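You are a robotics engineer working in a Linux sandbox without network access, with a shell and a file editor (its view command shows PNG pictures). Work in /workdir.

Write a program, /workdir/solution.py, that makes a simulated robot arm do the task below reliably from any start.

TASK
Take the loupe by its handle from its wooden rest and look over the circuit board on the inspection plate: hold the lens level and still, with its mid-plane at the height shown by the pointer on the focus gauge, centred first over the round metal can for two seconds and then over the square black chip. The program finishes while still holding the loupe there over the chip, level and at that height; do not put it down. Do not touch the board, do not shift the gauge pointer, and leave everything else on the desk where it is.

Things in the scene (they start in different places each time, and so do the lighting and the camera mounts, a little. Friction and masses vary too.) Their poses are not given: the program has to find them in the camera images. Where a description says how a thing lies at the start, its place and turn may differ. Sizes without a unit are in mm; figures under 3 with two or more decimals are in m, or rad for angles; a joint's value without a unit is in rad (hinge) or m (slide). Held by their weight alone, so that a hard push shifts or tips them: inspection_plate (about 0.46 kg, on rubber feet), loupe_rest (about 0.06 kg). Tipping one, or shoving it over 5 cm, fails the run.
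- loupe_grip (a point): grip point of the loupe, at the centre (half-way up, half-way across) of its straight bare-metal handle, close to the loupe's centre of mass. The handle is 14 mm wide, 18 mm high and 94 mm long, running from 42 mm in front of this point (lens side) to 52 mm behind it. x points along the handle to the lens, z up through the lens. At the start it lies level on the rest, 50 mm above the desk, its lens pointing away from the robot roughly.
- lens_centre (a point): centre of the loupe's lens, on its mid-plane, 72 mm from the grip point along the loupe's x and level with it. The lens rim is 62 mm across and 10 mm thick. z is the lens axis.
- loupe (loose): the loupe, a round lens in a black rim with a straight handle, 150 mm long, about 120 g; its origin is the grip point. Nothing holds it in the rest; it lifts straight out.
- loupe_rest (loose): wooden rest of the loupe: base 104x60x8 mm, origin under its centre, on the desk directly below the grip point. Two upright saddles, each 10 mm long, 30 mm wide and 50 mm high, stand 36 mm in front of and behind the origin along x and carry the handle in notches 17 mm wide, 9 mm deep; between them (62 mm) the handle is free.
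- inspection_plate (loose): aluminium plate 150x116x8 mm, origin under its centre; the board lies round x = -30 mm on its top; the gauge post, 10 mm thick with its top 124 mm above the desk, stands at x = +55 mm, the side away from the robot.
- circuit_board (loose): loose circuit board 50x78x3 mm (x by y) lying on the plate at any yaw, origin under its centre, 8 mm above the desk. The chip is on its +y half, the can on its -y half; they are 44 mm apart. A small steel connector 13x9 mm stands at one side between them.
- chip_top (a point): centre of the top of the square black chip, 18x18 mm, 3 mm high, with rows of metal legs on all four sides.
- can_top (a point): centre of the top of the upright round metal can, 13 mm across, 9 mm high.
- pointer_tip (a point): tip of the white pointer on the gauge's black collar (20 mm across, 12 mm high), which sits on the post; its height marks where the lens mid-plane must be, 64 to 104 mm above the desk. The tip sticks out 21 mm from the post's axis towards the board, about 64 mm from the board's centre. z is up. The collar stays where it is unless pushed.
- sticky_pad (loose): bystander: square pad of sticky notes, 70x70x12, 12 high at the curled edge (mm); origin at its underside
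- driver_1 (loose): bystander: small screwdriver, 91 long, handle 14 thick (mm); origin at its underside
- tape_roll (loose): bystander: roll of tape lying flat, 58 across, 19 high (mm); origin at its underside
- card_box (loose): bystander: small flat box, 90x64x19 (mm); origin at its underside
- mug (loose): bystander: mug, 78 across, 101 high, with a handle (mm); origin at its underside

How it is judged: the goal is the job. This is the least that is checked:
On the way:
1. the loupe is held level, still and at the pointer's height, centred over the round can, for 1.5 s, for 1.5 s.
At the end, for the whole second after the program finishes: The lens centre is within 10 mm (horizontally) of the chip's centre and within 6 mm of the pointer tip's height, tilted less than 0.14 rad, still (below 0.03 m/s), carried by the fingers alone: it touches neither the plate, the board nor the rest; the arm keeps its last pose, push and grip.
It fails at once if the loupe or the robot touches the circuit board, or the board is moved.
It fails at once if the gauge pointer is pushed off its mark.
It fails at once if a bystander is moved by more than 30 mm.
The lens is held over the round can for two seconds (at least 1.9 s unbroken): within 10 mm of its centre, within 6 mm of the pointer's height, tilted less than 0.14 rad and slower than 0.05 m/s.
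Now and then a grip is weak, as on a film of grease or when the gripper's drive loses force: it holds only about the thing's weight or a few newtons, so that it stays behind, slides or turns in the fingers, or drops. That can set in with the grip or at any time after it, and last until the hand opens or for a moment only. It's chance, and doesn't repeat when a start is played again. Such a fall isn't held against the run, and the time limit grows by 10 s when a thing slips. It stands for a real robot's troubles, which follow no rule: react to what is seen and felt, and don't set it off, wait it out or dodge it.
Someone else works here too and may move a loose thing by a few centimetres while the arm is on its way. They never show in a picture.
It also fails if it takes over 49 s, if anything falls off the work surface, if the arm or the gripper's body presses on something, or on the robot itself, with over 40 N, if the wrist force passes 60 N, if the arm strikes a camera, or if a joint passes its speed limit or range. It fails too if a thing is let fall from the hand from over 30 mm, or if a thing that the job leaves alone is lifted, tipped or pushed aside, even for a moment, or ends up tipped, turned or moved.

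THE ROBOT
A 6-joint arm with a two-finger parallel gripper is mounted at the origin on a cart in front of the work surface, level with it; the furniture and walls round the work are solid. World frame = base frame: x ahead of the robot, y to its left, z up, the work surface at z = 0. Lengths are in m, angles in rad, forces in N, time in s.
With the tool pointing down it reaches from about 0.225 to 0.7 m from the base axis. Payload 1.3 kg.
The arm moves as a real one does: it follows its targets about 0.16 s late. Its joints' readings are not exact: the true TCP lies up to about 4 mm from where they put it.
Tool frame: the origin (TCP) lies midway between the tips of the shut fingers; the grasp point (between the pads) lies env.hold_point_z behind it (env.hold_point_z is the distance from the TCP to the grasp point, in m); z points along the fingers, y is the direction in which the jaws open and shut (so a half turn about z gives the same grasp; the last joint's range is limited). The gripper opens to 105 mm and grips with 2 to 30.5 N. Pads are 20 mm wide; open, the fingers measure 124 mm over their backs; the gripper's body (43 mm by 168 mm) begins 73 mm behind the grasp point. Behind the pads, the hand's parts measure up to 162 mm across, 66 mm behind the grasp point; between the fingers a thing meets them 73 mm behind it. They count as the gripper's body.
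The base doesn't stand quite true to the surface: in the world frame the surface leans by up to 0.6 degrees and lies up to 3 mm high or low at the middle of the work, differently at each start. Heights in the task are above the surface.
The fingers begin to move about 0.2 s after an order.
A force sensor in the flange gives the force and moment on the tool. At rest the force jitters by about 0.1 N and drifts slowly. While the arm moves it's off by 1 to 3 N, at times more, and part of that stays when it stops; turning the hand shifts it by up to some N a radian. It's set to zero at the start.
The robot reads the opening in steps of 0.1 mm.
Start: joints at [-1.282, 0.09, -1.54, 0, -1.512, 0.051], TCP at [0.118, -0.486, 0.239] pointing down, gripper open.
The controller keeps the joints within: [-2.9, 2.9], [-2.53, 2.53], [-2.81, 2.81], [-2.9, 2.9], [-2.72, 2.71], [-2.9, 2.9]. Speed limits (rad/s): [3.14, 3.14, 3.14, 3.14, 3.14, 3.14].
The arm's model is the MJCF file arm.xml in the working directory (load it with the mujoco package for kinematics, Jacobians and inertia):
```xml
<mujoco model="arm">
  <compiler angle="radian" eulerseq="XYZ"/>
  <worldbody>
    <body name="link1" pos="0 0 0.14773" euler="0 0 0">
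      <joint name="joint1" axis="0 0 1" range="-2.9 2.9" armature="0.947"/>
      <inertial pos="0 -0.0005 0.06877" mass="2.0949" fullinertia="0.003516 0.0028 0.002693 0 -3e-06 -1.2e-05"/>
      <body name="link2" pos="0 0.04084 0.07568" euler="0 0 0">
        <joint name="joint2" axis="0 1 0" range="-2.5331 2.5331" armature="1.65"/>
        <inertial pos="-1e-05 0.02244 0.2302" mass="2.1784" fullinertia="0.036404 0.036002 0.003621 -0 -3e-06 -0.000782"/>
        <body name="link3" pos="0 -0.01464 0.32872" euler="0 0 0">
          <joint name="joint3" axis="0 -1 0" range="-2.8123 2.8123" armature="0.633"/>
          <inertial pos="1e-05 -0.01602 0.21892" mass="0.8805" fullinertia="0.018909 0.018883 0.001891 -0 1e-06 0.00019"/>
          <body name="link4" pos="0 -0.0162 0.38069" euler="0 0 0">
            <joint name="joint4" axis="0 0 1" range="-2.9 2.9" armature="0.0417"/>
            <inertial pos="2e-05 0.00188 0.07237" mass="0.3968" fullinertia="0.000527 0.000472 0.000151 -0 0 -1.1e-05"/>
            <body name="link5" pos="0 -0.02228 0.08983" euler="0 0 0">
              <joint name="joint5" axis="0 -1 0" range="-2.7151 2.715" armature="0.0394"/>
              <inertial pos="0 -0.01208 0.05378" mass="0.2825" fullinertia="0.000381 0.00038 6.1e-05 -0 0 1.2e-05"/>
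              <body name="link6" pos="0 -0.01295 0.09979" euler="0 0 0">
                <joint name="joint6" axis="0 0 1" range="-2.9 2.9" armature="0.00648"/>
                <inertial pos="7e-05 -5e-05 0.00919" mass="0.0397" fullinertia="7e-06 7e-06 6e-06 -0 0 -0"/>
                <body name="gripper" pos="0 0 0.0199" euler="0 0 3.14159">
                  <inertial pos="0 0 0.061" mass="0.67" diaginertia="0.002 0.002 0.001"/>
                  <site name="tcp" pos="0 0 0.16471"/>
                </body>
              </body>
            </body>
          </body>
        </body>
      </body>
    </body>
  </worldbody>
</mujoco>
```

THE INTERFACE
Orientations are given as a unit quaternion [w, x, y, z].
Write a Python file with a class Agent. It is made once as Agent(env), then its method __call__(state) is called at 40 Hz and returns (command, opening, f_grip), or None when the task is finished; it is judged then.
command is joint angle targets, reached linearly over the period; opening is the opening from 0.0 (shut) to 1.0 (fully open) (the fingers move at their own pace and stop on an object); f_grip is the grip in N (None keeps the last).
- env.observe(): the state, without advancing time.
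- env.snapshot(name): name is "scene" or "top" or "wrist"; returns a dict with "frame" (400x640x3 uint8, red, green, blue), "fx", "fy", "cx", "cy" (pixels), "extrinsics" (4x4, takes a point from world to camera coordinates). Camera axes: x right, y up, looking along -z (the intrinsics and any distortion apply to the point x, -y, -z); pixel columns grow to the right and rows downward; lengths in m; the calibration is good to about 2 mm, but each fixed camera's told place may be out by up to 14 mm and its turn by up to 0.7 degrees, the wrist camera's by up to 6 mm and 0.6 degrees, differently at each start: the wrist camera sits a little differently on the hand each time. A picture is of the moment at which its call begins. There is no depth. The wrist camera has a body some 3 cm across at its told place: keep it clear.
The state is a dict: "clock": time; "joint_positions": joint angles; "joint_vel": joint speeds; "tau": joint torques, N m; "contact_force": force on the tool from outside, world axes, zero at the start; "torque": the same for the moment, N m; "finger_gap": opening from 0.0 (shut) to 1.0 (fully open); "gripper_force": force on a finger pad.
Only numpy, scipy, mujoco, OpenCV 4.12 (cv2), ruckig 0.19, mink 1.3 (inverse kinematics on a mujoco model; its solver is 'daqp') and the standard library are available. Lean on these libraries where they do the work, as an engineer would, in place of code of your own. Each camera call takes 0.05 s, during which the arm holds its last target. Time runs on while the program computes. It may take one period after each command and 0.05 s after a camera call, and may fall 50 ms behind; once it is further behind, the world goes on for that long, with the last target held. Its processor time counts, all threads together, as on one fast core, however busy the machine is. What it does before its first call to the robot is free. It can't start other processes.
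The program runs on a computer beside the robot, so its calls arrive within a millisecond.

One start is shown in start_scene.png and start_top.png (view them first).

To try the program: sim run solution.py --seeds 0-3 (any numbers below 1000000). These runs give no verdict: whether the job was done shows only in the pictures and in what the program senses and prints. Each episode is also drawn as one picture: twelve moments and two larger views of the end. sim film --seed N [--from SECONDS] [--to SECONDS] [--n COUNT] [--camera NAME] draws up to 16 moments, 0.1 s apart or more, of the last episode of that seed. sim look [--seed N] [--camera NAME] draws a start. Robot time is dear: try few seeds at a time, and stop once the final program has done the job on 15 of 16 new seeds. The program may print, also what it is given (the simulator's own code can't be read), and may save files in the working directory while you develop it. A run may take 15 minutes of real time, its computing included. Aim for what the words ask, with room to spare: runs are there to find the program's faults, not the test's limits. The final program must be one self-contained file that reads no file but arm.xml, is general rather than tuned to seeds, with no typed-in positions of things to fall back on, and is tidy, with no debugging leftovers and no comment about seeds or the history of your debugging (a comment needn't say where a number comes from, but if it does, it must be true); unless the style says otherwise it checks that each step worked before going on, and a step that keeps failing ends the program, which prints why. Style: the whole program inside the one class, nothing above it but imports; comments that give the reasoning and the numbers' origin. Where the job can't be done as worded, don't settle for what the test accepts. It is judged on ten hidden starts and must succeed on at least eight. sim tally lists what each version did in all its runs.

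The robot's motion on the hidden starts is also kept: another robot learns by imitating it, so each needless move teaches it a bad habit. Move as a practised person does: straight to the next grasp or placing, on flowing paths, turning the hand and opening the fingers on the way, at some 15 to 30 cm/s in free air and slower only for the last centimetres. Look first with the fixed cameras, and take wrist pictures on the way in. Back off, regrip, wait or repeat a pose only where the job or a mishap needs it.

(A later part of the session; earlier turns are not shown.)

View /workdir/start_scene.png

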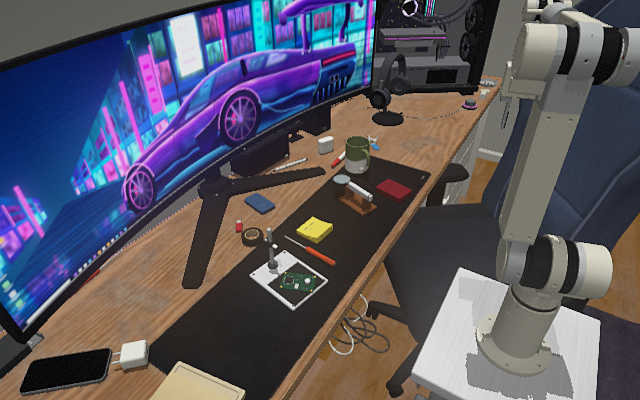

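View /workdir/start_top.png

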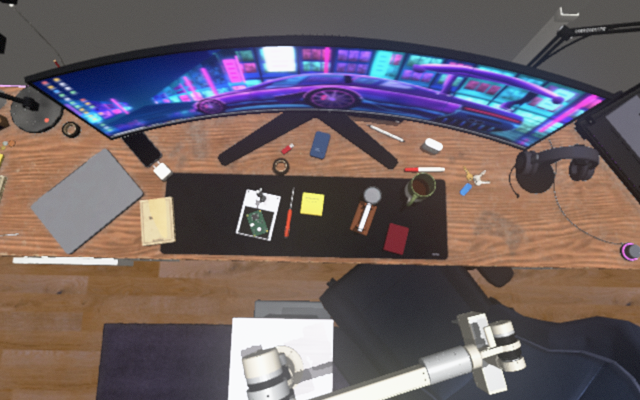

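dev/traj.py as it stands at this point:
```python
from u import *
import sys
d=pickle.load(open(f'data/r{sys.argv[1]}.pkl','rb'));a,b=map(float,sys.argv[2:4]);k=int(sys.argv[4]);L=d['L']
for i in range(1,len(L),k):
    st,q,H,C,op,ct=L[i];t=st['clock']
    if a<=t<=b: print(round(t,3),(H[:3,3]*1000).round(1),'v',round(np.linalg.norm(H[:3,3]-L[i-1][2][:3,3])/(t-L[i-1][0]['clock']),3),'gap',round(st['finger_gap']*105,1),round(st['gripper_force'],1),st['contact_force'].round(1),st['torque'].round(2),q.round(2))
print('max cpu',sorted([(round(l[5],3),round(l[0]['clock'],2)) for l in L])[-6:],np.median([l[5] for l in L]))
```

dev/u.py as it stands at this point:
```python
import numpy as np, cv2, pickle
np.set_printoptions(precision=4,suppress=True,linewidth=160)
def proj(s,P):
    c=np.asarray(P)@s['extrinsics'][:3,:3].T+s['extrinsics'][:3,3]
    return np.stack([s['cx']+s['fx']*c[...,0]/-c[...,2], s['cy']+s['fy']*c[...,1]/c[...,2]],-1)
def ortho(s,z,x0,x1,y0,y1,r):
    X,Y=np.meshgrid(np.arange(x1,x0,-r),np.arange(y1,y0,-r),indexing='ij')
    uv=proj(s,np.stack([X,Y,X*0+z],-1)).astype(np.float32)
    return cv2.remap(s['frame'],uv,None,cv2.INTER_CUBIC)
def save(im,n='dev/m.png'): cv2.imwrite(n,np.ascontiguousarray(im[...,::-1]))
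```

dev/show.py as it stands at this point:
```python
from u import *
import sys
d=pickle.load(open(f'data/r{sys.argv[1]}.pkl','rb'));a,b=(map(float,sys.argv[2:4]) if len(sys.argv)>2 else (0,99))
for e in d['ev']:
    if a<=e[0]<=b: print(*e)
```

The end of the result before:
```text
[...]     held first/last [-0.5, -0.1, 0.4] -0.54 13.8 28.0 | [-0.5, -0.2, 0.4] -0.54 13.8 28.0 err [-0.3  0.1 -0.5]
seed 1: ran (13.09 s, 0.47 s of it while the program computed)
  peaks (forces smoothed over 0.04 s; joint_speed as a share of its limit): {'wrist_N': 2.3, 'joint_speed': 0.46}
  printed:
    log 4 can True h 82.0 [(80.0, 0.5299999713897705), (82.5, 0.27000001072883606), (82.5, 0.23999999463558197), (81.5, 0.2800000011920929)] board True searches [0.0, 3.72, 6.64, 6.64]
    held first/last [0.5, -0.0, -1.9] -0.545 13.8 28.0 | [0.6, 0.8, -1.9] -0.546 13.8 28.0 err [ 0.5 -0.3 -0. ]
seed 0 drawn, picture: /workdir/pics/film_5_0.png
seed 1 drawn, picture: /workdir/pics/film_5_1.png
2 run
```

```bash
cd /workdir; python dev/show.py 4 0 8.2; python dev/traj.py 4 0 14 4; cat > dev/pics.py <<'E'
from u import *
import sys
d=pickle.load(open(f'data/r{sys.argv[1]}.pkl','rb'));a,b=map(float,sys.argv[2:4]);k=int(sys.argv[4]) if len(sys.argv)>4 else 1
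f=[]
for p in [p for p in d['P'] if a<=p['state']['clock']<=b][::k][:15]:
    im=p['frame'].copy();cv2.putText(im,'%.2f'%p['state']['clock'],(5,20),0,.7,(255,255,0),2);f.append(im)
while len(f)%3:f.append(f[0]*0)
save(np.vstack([np.hstack(f[i:i+3]) for i in range(0,len(f),3)]))
E
python dev/pics.py 4 5.3 8.6
```

View /workdir/pics/film_5_1.png

View /workdir/dev/m.png

```text
0.0 search [519.0, 156.0, 50.0, 0.0, 0.0, -81.3] 0.76
0.0 search [537.0, -129.0, 0.0, 0.0, 0.0, -83.3] 0.65
0.0 fit plate_edges [536.4, -127.1, -0.2, 0.1, 0.0, -55.9] 0.88
0.0 fit board_edges [506.1, -120.8, 7.9, 0.1, 0.0, -170.6] 0.85
0.0 search [506.4, -121.5, 7.9, 0.0, 0.0, -221.3] 0.6
0.0 fit board_edges [506.2, -120.8, 7.9, -0.0, -0.0, -208.0] 0.81
0.0 fit plate_edges [552.0, -135.8, -3.4, 3.2, 5.1, -50.5] 0.99
0.0 pointer 80.0 0.53 0.11
3.72 fit loupe_edges [525.2, 145.9, 52.1, 0.1, -1.0, -72.7] 0.21
3.72 search [533.0, 146.0, 50.0, 0.0, 0.0, -164.6] 0.61
3.72 fit loupe_edges [532.1, 141.3, 51.5, 0.1, 1.2, -88.6] 1.0
3.92 fit loupe_edges [531.5, 140.7, 51.2, -0.4, 1.9, -84.0] 1.0
4.12 fit loupe_edges [531.3, 140.4, 50.3, 1.1, 2.3, -83.6] 1.0
4.32 fit loupe_edges [531.4, 139.3, 49.4, -4.1, -0.5, -76.1] 0.9
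4.52 fit loupe_edges [531.7, 139.2, 49.0, -2.0, 0.0, -76.8] 0.79
4.72 fit loupe_edges [531.8, 139.6, 49.1, -3.9, -0.7, -80.9] 1.0
4.92 fit loupe_edges [531.8, 139.5, 49.2, -4.5, -0.4, -80.7] 1.0
5.44 fit loupe_edges [531.7, 139.8, 51.8, -1.5, 23.8, -83.6] 0.9
5.44 held True [0.5, -0.0, -1.9] -0.545 13.8 28.0
5.64 fit loupe_edges [531.7, 139.9, 52.0, 0.1, 25.3, -85.1] 0.88
5.64 held True [0.6, -0.1, -2.1] -0.546 13.8 28.0
5.84 fit loupe_edges [526.9, 137.0, 57.9, -7.0, 39.7, -86.9] 0.9
5.84 held True [0.6, -0.1, -2.0] -0.546 13.8 28.0
6.04 fit loupe_edges [526.8, 133.8, 95.0, -3.3, 28.1, -81.7] 0.88
6.04 held True [0.6, -0.2, -2.2] -0.547 13.8 28.0
6.24 fit loupe_edges [522.3, 107.2, 133.1, -0.2, 10.4, -55.0] 0.88
6.24 held True [0.7, -0.2, -2.3] -0.548 13.8 28.0
6.44 fit loupe_edges [515.8, 59.9, 153.7, 1.6, 6.4, -10.7] 0.88
6.44 held True [0.7, -0.3, -2.3] -0.548 13.8 28.0
6.64 fit loupe_edges [504.0, 9.1, 155.4, 2.1, 6.8, 0.7] 0.88
6.64 held True [0.7, -0.3, -2.2] -0.547 13.8 28.0
6.64 fit plate_edges [541.6, -124.4, -0.1, 0.0, -0.0, -45.0] 0.03
6.64 search [550.4, -145.1, -0.2, 0.0, 0.0, -55.9] 0.66
6.64 fit plate_edges [548.8, -144.8, -0.5, -0.0, 8.2, -62.0] 0.94
6.64 pointer 82.5 0.27 0.08
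6.64 fit board_edges [517.4, -138.3, 7.7, -0.6, 8.3, -216.5] 1.0
6.64 search [516.7, -138.2, 7.7, 0.0, 0.0, -214.1] 0.74
6.64 fit board_edges [517.4, -138.3, 7.7, 0.0, 0.1, -215.3] 1.0
6.84 fit loupe_edges [487.6, -40.1, 155.5, 2.9, 5.7, -57.0] 0.88
6.84 held True [0.7, -0.3, -2.1] -0.547 13.8 28.0
6.84 fit plate_edges [549.4, -144.9, -0.2, 2.5, 7.0, -60.9] 0.96
6.84 pointer 82.5 0.24 0.07
6.84 fit board_edges [518.0, -138.4, 8.1, 2.0, 7.3, -216.4] 1.0
7.04 fit loupe_edges [469.9, -87.1, 152.7, 3.9, 3.7, -154.7] 0.9
7.04 held True [0.6, -0.4, -2.0] -0.546 13.8 28.0
7.24 fit loupe_edges [455.1, -124.6, 138.9, 3.1, 2.2, -223.7] 0.83
7.24 held True [0.7, 0.5, -2.0] -0.547 13.8 28.0
7.24 fit plate_edges [550.4, -145.0, 0.9, -0.8, 1.9, -63.6] 0.97
7.24 pointer 85.5 0.02 0.01
7.44 fit loupe_edges [447.3, -139.9, 115.6, 2.2, -6.3, -256.9] 0.88
7.44 held True [0.5, 0.8, -1.7] -0.545 13.8 28.0
7.44 fit plate_edges [550.6, -145.3, 1.2, -0.9, 2.0, -63.9] 0.97
7.44 pointer 81.5 0.28 0.1
7.64 fit loupe_edges [444.9, -141.3, 90.8, 2.0, -4.7, -259.6] 0.88
7.64 held True [0.5, 0.9, -1.7] -0.544 13.8 28.0
7.64 fit plate_edges [550.6, -145.5, 1.4, 1.3, 2.4, -64.0] 0.95
7.64 pointer 64.5 0.01 0.01
7.84 fit loupe_edges [444.8, -141.3, 84.0, 2.1, -2.4, -260.8] 0.87
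7.84 held True [0.6, 0.8, -1.9] -0.546 13.8 28.0
7.84 fit plate_edges [550.6, -145.6, 1.5, 2.0, 2.5, -63.9] 0.95
7.84 pointer 62.5 0.0 0.0
8.04 fit loupe_edges [445.0, -141.5, 83.6, 1.8, -3.2, -259.1] 0.88
8.04 held True [0.6, 0.9, -1.9] -0.546 13.8 28.0
8.04 fit plate_edges [550.6, -145.6, 1.4, 2.3, 2.4, -63.7] 0.95
8.04 pointer 59.0 0.0 0.0
0.642 [ 117.6 -485.3  251.2] v 0.0 gap 105.0 0.0 [-0.   0.2  0.1] [-0.    0.   -0.01] [-1.28  0.09 -1.54  0.   -1.51  0.05]
0.742 [ 117.6 -485.3  251.2] v 0.0 gap 105.0 0.0 [-0.  -0.   0.2] [ 0.01 -0.01  0.  ] [-1.28  0.09 -1.55 -0.   -1.5   0.06]
0.842 [ 118.3 -486.   251.2] v 0.022 gap 103.4 0.0 [-0.2  0.2  0.8] [-0.01  0.03  0.01] [-1.26  0.08 -1.56 -0.   -1.48  0.09]
0.942 [ 123.3 -486.3  249.3] v 0.074 gap 85.7 0.0 [-1.2  1.5 -0.1] [-0.    0.04 -0.01] [-1.23  0.05 -1.58 -0.01 -1.45  0.14]
1.042 [ 133.8 -484.6  248.2] v 0.13 gap 63.5 0.0 [-0.8 -0.5  1.2] [-0.02  0.03  0.  ] [-1.17  0.02 -1.62 -0.02 -1.4   0.21]
1.142 [ 150.3 -481.   248.2] v 0.192 gap 51.7 0.0 [-2.1  0.5 -0.4] [ 0.01  0.04 -0.01] [-1.11 -0.01 -1.66 -0.04 -1.35  0.3 ]
1.242 [ 172.2 -474.8  248.2] v 0.244 gap 50.2 0.0 [-0.6  0.7 -0.3] [0.05 0.02 0.01] [-1.04 -0.04 -1.7  -0.08 -1.3   0.39]
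1.342 [ 196.7 -466.4  248.3] v 0.265 gap 50.0 0.0 [0.1 0.5 1.6] [ 0.05  0.01 -0.01] [-0.97 -0.07 -1.74 -0.11 -1.25  0.46]
1.442 [ 221.6 -456.3  248.4] v 0.27 gap 50.0 0.0 [ 1.6  1.3 -0.1] [ 0.08  0.02 -0.01] [-0.9  -0.1  -1.78 -0.15 -1.21  0.52]
1.542 [ 246.2 -444.9  248.4] v 0.271 gap 50.0 0.0 [-0.1  1.5  1.8] [0.09 0.02 0.01] [-0.83 -0.13 -1.82 -0.18 -1.16  0.56]
1.642 [ 270.2 -432.2  248.4] v 0.271 gap 50.0 0.0 [-1.8  3.9  1.2] [ 0.1   0.02 -0.02] [-0.77 -0.16 -1.86 -0.22 -1.11  0.59]
1.742 [ 293.4 -418.3  248.4] v 0.27 gap 50.0 0.0 [-1.6  2.3  0.9] [ 0.14  0.04 -0.02] [-0.7  -0.19 -1.89 -0.26 -1.06  0.62]
1.842 [ 315.7 -403.2  248.4] v 0.27 gap 50.0 0.0 [-0.1  3.6  3.7] [ 0.16  0.05 -0.  ] [-0.64 -0.21 -1.92 -0.29 -1.02  0.65]
1.942 [ 337.2 -386.7  248.4] v 0.272 gap 50.0 0.0 [1.5 5.  1.9] [0.14 0.05 0.  ] [-0.58 -0.22 -1.94 -0.31 -1.    0.67]
2.042 [ 357.8 -369.1  248.4] v 0.271 gap 50.0 0.0 [-1.6  4.2  2.5] [ 0.17  0.07 -0.02] [-0.52 -0.22 -1.94 -0.32 -0.99  0.67]
2.142 [ 377.6 -350.5  248.4] v 0.271 gap 50.0 0.0 [-0.5  6.   1.5] [ 0.17  0.1  -0.01] [-0.47 -0.22 -1.94 -0.32 -0.99  0.67]
2.242 [ 396.4 -331.   248.6] v 0.27 gap 50.0 0.0 [1.5 5.5 1.5] [0.17 0.11 0.01] [-0.42 -0.22 -1.94 -0.32 -0.99  0.67]
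2.342 [ 413.7 -310.5  249.2] v 0.268 gap 50.0 0.0 [0.1 5.7 2.6] [0.15 0.12 0.03] [-0.37 -0.21 -1.94 -0.32 -0.99  0.67]
2.442 [ 429.5 -289.   249.4] v 0.267 gap 50.0 0.0 [-0.6  4.3  2.5] [0.14 0.12 0.03] [-0.32 -0.21 -1.93 -0.32 -0.99  0.67]
2.542 [ 444.3 -266.6  248.8] v 0.268 gap 50.0 0.0 [-0.2  5.6  2.6] [0.14 0.12 0.03] [-0.27 -0.21 -1.93 -0.32 -0.99  0.67]
2.642 [ 458.5 -243.8  248.8] v 0.269 gap 50.0 0.0 [0.8 5.1 3. ] [0.13 0.15 0.03] [-0.22 -0.2  -1.93 -0.32 -0.99  0.67]
2.742 [ 471.6 -220.3  248.8] v 0.269 gap 50.0 0.0 [-0.2  4.3  4. ] [0.14 0.15 0.05] [-0.16 -0.2  -1.92 -0.32 -0.99  0.67]
2.842 [ 483.4 -196.2  248.8] v 0.269 gap 50.0 0.0 [0.6 4.8 2.7] [0.11 0.16 0.04] [-0.11 -0.19 -1.92 -0.32 -0.99  0.67]
2.942 [ 494.  -171.4  248.9] v 0.269 gap 50.0 0.0 [-1.   5.5  3. ] [0.12 0.16 0.06] [-0.06 -0.19 -1.92 -0.32 -0.99  0.67]
3.042 [ 503.3 -146.2  248.9] v 0.269 gap 50.0 0.0 [-0.2  5.1  1.8] [0.09 0.17 0.07] [-0.01 -0.19 -1.92 -0.32 -0.98  0.67]
3.192 [ 515.7 -106.5  247.4] v 0.284 gap 50.0 0.0 [0.8 6.2 1. ] [0.13 0.17 0.08] [ 0.06 -0.18 -1.93 -0.32 -0.96  0.68]
3.292 [522.8 -81.4 245. ] v 0.27 gap 50.0 0.0 [0.5 6.7 1.9] [0.06 0.16 0.06] [ 0.13 -0.17 -1.94 -0.33 -0.94  0.69]
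3.442 [529.5 -40.9 234.1] v 0.259 gap 50.0 0.0 [-0.2  5.3  4.4] [0.05 0.19 0.06] [ 0.19 -0.15 -1.96 -0.34 -0.91  0.7 ]
3.592 [533.1   0.1 219.7] v 0.303 gap 50.0 0.0 [0.2 7.3 0.5] [0.08 0.18 0.13] [ 0.26 -0.13 -1.98 -0.35 -0.87  0.72]
3.692 [533.6  26.1 208.8] v 0.288 gap 50.0 0.0 [-1.2  6.1  1.1] [0.03 0.2  0.08] [ 0.33 -0.12 -2.   -0.36 -0.83  0.73]
3.842 [531.7  67.1 190.7] v 0.273 gap 50.0 0.0 [-0.8  7.6  2.3] [-0.01  0.19  0.09] [ 0.39 -0.09 -2.02 -0.37 -0.79  0.75]
3.992 [527.9 106.9 170.7] v 0.305 gap 50.0 0.0 [-2.1  8.5  2. ] [0.06 0.19 0.15] [ 0.43 -0.06 -2.05 -0.38 -0.73  0.76]
4.092 [525.1 127.9 155.2] v 0.255 gap 50.0 0.0 [-0.3  7.7  2.1] [0.02 0.19 0.12] [ 0.45 -0.02 -2.07 -0.4  -0.67  0.77]
4.242 [521.9 148.7 125.9] v 0.21 gap 50.0 0.0 [-1.   8.2  2.1] [0.   0.23 0.13] [ 0.45  0.02 -2.08 -0.42 -0.63  0.79]
4.392 [522.3 154.6 102.4] v 0.143 gap 50.0 0.0 [-1.1  8.1  2.9] [0.01 0.22 0.14] [ 0.43  0.03 -2.07 -0.43 -0.62  0.8 ]
4.492 [524.1 152.3  94.5] v 0.072 gap 50.0 0.0 [-0.4  8.9  2.6] [-0.01  0.2   0.14] [ 0.42  0.02 -2.07 -0.42 -0.62  0.78]
4.642 [526.7 142.9  91.9] v 0.05 gap 50.0 0.0 [-0.4  7.7  2.9] [-0.02  0.19  0.12] [ 0.41  0.03 -2.07 -0.42 -0.61  0.78]
4.792 [529.8 140.5  90.6] v 0.034 gap 50.0 0.0 [-0.8  8.3  3. ] [-0.03  0.2   0.13] [ 0.41  0.07 -2.09 -0.45 -0.57  0.82]
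4.892 [532.7 141.   84.3] v 0.094 gap 50.0 0.0 [-0.6  7.9  3.4] [-0.01  0.15  0.13] [ 0.41  0.1  -2.09 -0.48 -0.53  0.86]
5.042 [532.2 140.1  62.5] v 0.139 gap 50.0 0.0 [-1.5  8.9  2.5] [-0.03  0.23  0.14] [ 0.41  0.11 -2.1  -0.49 -0.52  0.87]
5.142 [531.5 139.7  52.9] v 0.071 gap 50.0 0.0 [0.1 8.3 3. ] [-0.03  0.21  0.14] [ 0.41  0.11 -2.1  -0.49 -0.52  0.87]
5.242 [531.7 139.6  49.9] v 0.012 gap 45.1 0.0 [-0.8  9.   2.4] [-0.02  0.21  0.14] [ 0.41  0.11 -2.1  -0.49 -0.52  0.87]
5.342 [532.1 139.7  49.8] v 0.004 gap 25.3 0.0 [-0.9  8.6  2.9] [-0.02  0.2   0.13] [ 0.41  0.11 -2.1  -0.49 -0.52  0.87]
5.442 [532.2 139.8  49.9] v 0.001 gap 13.8 28.0 [-0.8  8.3  3.2] [-0.    0.21  0.13] [ 0.41  0.11 -2.1  -0.49 -0.52  0.87]
5.592 [532.2 139.8  49.9] v 0.001 gap 13.8 28.0 [-1.1  8.5  4. ] [0.01 0.16 0.12] [ 0.41  0.1  -2.09 -0.48 -0.53  0.86]
5.742 [530.4 138.8  50.2] v 0.037 gap 13.8 28.0 [-0.6  8.6  2.2] [0.01 0.23 0.14] [ 0.41  0.06 -2.08 -0.45 -0.58  0.82]
5.842 [527.3 136.9  55.9] v 0.107 gap 13.8 28.0 [-1.1  8.1 -0.2] [0.   0.41 0.12] [ 0.4  -0.   -2.08 -0.41 -0.63  0.76]
5.992 [527.9 135.9  83.1] v 0.186 gap 13.8 28.0 [-1.6  8.   1.2] [0.05 0.27 0.15] [ 0.38 -0.06 -2.09 -0.38 -0.65  0.7 ]
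6.142 [525.9 123.2 114.1] v 0.24 gap 13.8 28.0 [-0.6  8.8  1.8] [-0.05  0.28  0.11] [ 0.31 -0.14 -2.11 -0.28 -0.68  0.52]
6.242 [522.8 107.  130.8] v 0.255 gap 13.8 28.0 [-1.4  9.9  2.2] [0.01 0.32 0.16] [ 0.2  -0.2  -2.13 -0.16 -0.68  0.3 ]
6.392 [518.4  72.  149. ] v 0.244 gap 13.8 28.0 [-1.8 10.4  2.1] [-0.    0.27  0.17] [ 0.13 -0.23 -2.15 -0.1  -0.68  0.17]
6.542 [510.7  32.9 152.9] v 0.268 gap 13.8 28.0 [-1.1  8.7  1. ] [-0.13  0.36  0.09] [ 0.04 -0.27 -2.17 -0.03 -0.69  0.06]
6.642 [504.5   8.7 153.2] v 0.26 gap 13.8 28.0 [-1.2  8.6  1.4] [-0.05  0.32  0.15] [-0.04 -0.31 -2.2  -0.02 -0.7   0.03]
6.792 [492.6 -28.5 153.3] v 0.244 gap 13.8 28.0 [-1.3  8.7 -0.5] [-0.01  0.31  0.15] [-0.09 -0.33 -2.22 -0.02 -0.7   0.03]
6.942 [478.7 -65.2 153. ] v 0.254 gap 13.8 28.0 [-1.9  8.4  2.1] [-0.08  0.34  0.09] [-0.16 -0.34 -2.25 -0.02 -0.69  0.03]
7.042 [470.4 -87.6 150.7] v 0.246 gap 13.8 28.0 [0.1 8.7 0.8] [0.01 0.34 0.12] [-0.22 -0.34 -2.28 -0.02 -0.66  0.03]
7.192 [ 459.  -117.1  141.3] v 0.188 gap 13.8 28.0 [-0.4  7.8  1.2] [0.01 0.3  0.09] [-0.24 -0.33 -2.3  -0.02 -0.63  0.04]
7.342 [ 450.7 -134.6  126.6] v 0.154 gap 13.8 28.0 [-1.5  7.   1.5] [0.01 0.37 0.08] [-0.25 -0.3  -2.33 -0.02 -0.57  0.04]
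7.442 [ 447.9 -139.3  113.9] v 0.141 gap 13.8 28.0 [-1.4  8.1  1.7] [0.02 0.33 0.1 ] [-0.25 -0.27 -2.34 -0.02 -0.52  0.04]
7.592 [ 445.7 -140.6   93.9] v 0.111 gap 13.8 28.0 [-0.4  7.5  0.7] [0.05 0.36 0.12] [-0.25 -0.26 -2.34 -0.02 -0.51  0.04]
7.742 [ 445.2 -140.6   83.4] v 0.037 gap 13.8 28.0 [-0.3  7.   2.4] [0.06 0.33 0.11] [-0.24 -0.26 -2.34 -0.02 -0.51  0.04]
7.842 [ 445.5 -140.7   82. ] v 0.006 gap 13.8 28.0 [-0.6  7.9  1.9] [0.04 0.31 0.11] [-0.24 -0.26 -2.34 -0.02 -0.51  0.04]
7.992 [ 445.8 -140.8   81.7] v 0.002 gap 13.8 28.0 [0.  7.2 2.2] [0.05 0.31 0.1 ] [-0.24 -0.26 -2.34 -0.02 -0.51  0.04]
8.142 [ 445.6 -140.7   81.3] v 0.006 gap 13.8 28.0 [0.  7.5 2.3] [0.04 0.31 0.12] [-0.24 -0.26 -2.34 -0.02 -0.51  0.04]
8.242 [ 445.4 -140.7   81. ] v 0.002 gap 13.8 28.0 [-0.3  7.7  1.9] [0.05 0.32 0.11] [-0.24 -0.26 -2.34 -0.02 -0.51  0.04]
8.392 [ 445.4 -140.7   80.9] v 0.001 gap 13.8 28.0 [-0.3  7.4  2. ] [0.05 0.32 0.11] [-0.24 -0.26 -2.34 -0.02 -0.51  0.04]
8.542 [ 445.4 -140.7   80.9] v 0.0 gap 13.8 28.0 [-0.6  7.6  1.9] [0.04 0.31 0.1 ] [-0.24 -0.26 -2.34 -0.02 -0.51  0.04]
8.642 [ 445.4 -140.7   80.9] v 0.0 gap 13.8 28.0 [-0.6  7.5  2. ] [0.05 0.31 0.1 ] [-0.24 -0.26 -2.34 -0.02 -0.51  0.04]
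8.792 [ 445.4 -140.7   80.9] v 0.0 gap 13.8 28.0 [-0.6  7.7  2. ] [0.04 0.31 0.11] [-0.24 -0.26 -2.34 -0.02 -0.51  0.04]
8.942 [ 445.4 -140.7   80.9] v 0.0 gap 13.8 28.0 [-0.7  7.5  2.2] [0.04 0.32 0.11] [-0.24 -0.26 -2.34 -0.02 -0.51  0.04]
9.042 [ 445.4 -140.7   80.9] v 0.001 gap 13.8 28.0 [-0.7  7.6  2. ] [0.05 0.32 0.1 ] [-0.24 -0.26 -2.34 -0.02 -0.51  0.04]
9.192 [ 445.4 -140.7   80.9] v 0.001 gap 13.8 28.0 [-0.6  7.6  2. ] [0.04 0.31 0.1 ] [-0.24 -0.26 -2.34 -0.02 -0.51  0.04]
9.342 [ 445.4 -140.7   80.9] v 0.0 gap 13.8 28.0 [-0.7  7.5  2. ] [0.04 0.31 0.1 ] [-0.24 -0.26 -2.34 -0.02 -0.51  0.04]
9.442 [ 445.4 -140.7   80.9] v 0.001 gap 13.8 28.0 [-0.7  7.5  2.1] [0.03 0.31 0.1 ] [-0.24 -0.26 -2.34 -0.02 -0.51  0.04]
9.592 [ 445.4 -140.7   80.9] v 0.0 gap 13.8 28.0 [-0.5  7.6  2.1] [0.04 0.32 0.11] [-0.24 -0.26 -2.34 -0.02 -0.51  0.04]
9.742 [ 445.4 -140.7   80.9] v 0.001 gap 13.8 28.0 [-0.4  7.6  2.5] [0.05 0.31 0.1 ] [-0.24 -0.26 -2.34 -0.02 -0.51  0.04]
9.842 [ 445.4 -140.7   80.9] v 0.0 gap 13.8 28.0 [-0.6  7.6  2.3] [0.04 0.31 0.11] [-0.24 -0.26 -2.34 -0.02 -0.51  0.04]
9.992 [ 445.4 -140.7   80.9] v 0.0 gap 13.8 28.0 [-0.8  7.5  2.1] [0.04 0.31 0.1 ] [-0.24 -0.26 -2.34 -0.02 -0.51  0.04]
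10.142 [ 445.4 -140.7   80.9] v 0.001 gap 13.8 28.0 [-0.6  7.5  2.2] [0.05 0.31 0.1 ] [-0.24 -0.26 -2.34 -0.02 -0.51  0.04]
10.242 [ 445.4 -140.7   80.9] v 0.001 gap 13.8 28.0 [-0.5  7.6  2.2] [0.04 0.32 0.1 ] [-0.24 -0.26 -2.34 -0.03 -0.51  0.04]
10.392 [ 445.4 -140.8   80.9] v 0.001 gap 13.8 28.0 [-0.6  7.5  2.2] [0.04 0.3  0.12] [-0.24 -0.27 -2.35 -0.04 -0.51  0.06]
10.542 [ 445.2 -139.3   80.1] v 0.035 gap 13.8 28.0 [-0.9  7.4  0.5] [0.05 0.35 0.12] [-0.19 -0.27 -2.35 -0.1  -0.51  0.17]
10.642 [ 446.6 -133.3   79.5] v 0.083 gap 13.8 28.0 [-0.9  6.3  1. ] [0.02 0.32 0.08] [-0.14 -0.27 -2.36 -0.16 -0.51  0.26]
10.792 [ 450.6 -117.7   79.1] v 0.107 gap 13.8 28.0 [-0.6  7.9  1.5] [0.05 0.31 0.1 ] [-0.12 -0.27 -2.36 -0.17 -0.51  0.28]
10.942 [ 453.8 -104.2   79. ] v 0.068 gap 13.8 28.0 [-0.4  8.2  1.4] [0.1  0.33 0.12] [-0.11 -0.27 -2.36 -0.17 -0.51  0.28]
11.042 [ 454.4 -100.3   78.9] v 0.025 gap 13.8 28.0 [-0.6  7.6  1. ] [0.07 0.33 0.12] [-0.11 -0.27 -2.36 -0.17 -0.51  0.28]
11.192 [454.8 -99.   79.9] v 0.008 gap 13.8 28.0 [-0.5  7.3  1.3] [0.06 0.32 0.11] [-0.11 -0.27 -2.36 -0.17 -0.51  0.28]
11.342 [455.1 -98.7  80.7] v 0.004 gap 13.8 28.0 [-0.6  7.1  0.8] [0.07 0.34 0.09] [-0.11 -0.27 -2.36 -0.17 -0.51  0.28]
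11.442 [455.1 -98.5  80.9] v 0.002 gap 13.8 28.0 [-0.4  6.6  0.9] [0.06 0.33 0.1 ] [-0.11 -0.27 -2.36 -0.17 -0.51  0.28]
11.592 [455.2 -98.4  81.1] v 0.001 gap 13.8 28.0 [-0.3  6.7  1. ] [0.06 0.33 0.1 ] [-0.11 -0.27 -2.36 -0.17 -0.51  0.28]
max cpu [(0.012, 8.84), (0.012, 10.84), (0.012, 11.24), (0.038, 3.72), (0.082, 6.64), (0.565, 0.0)] 0.0
```

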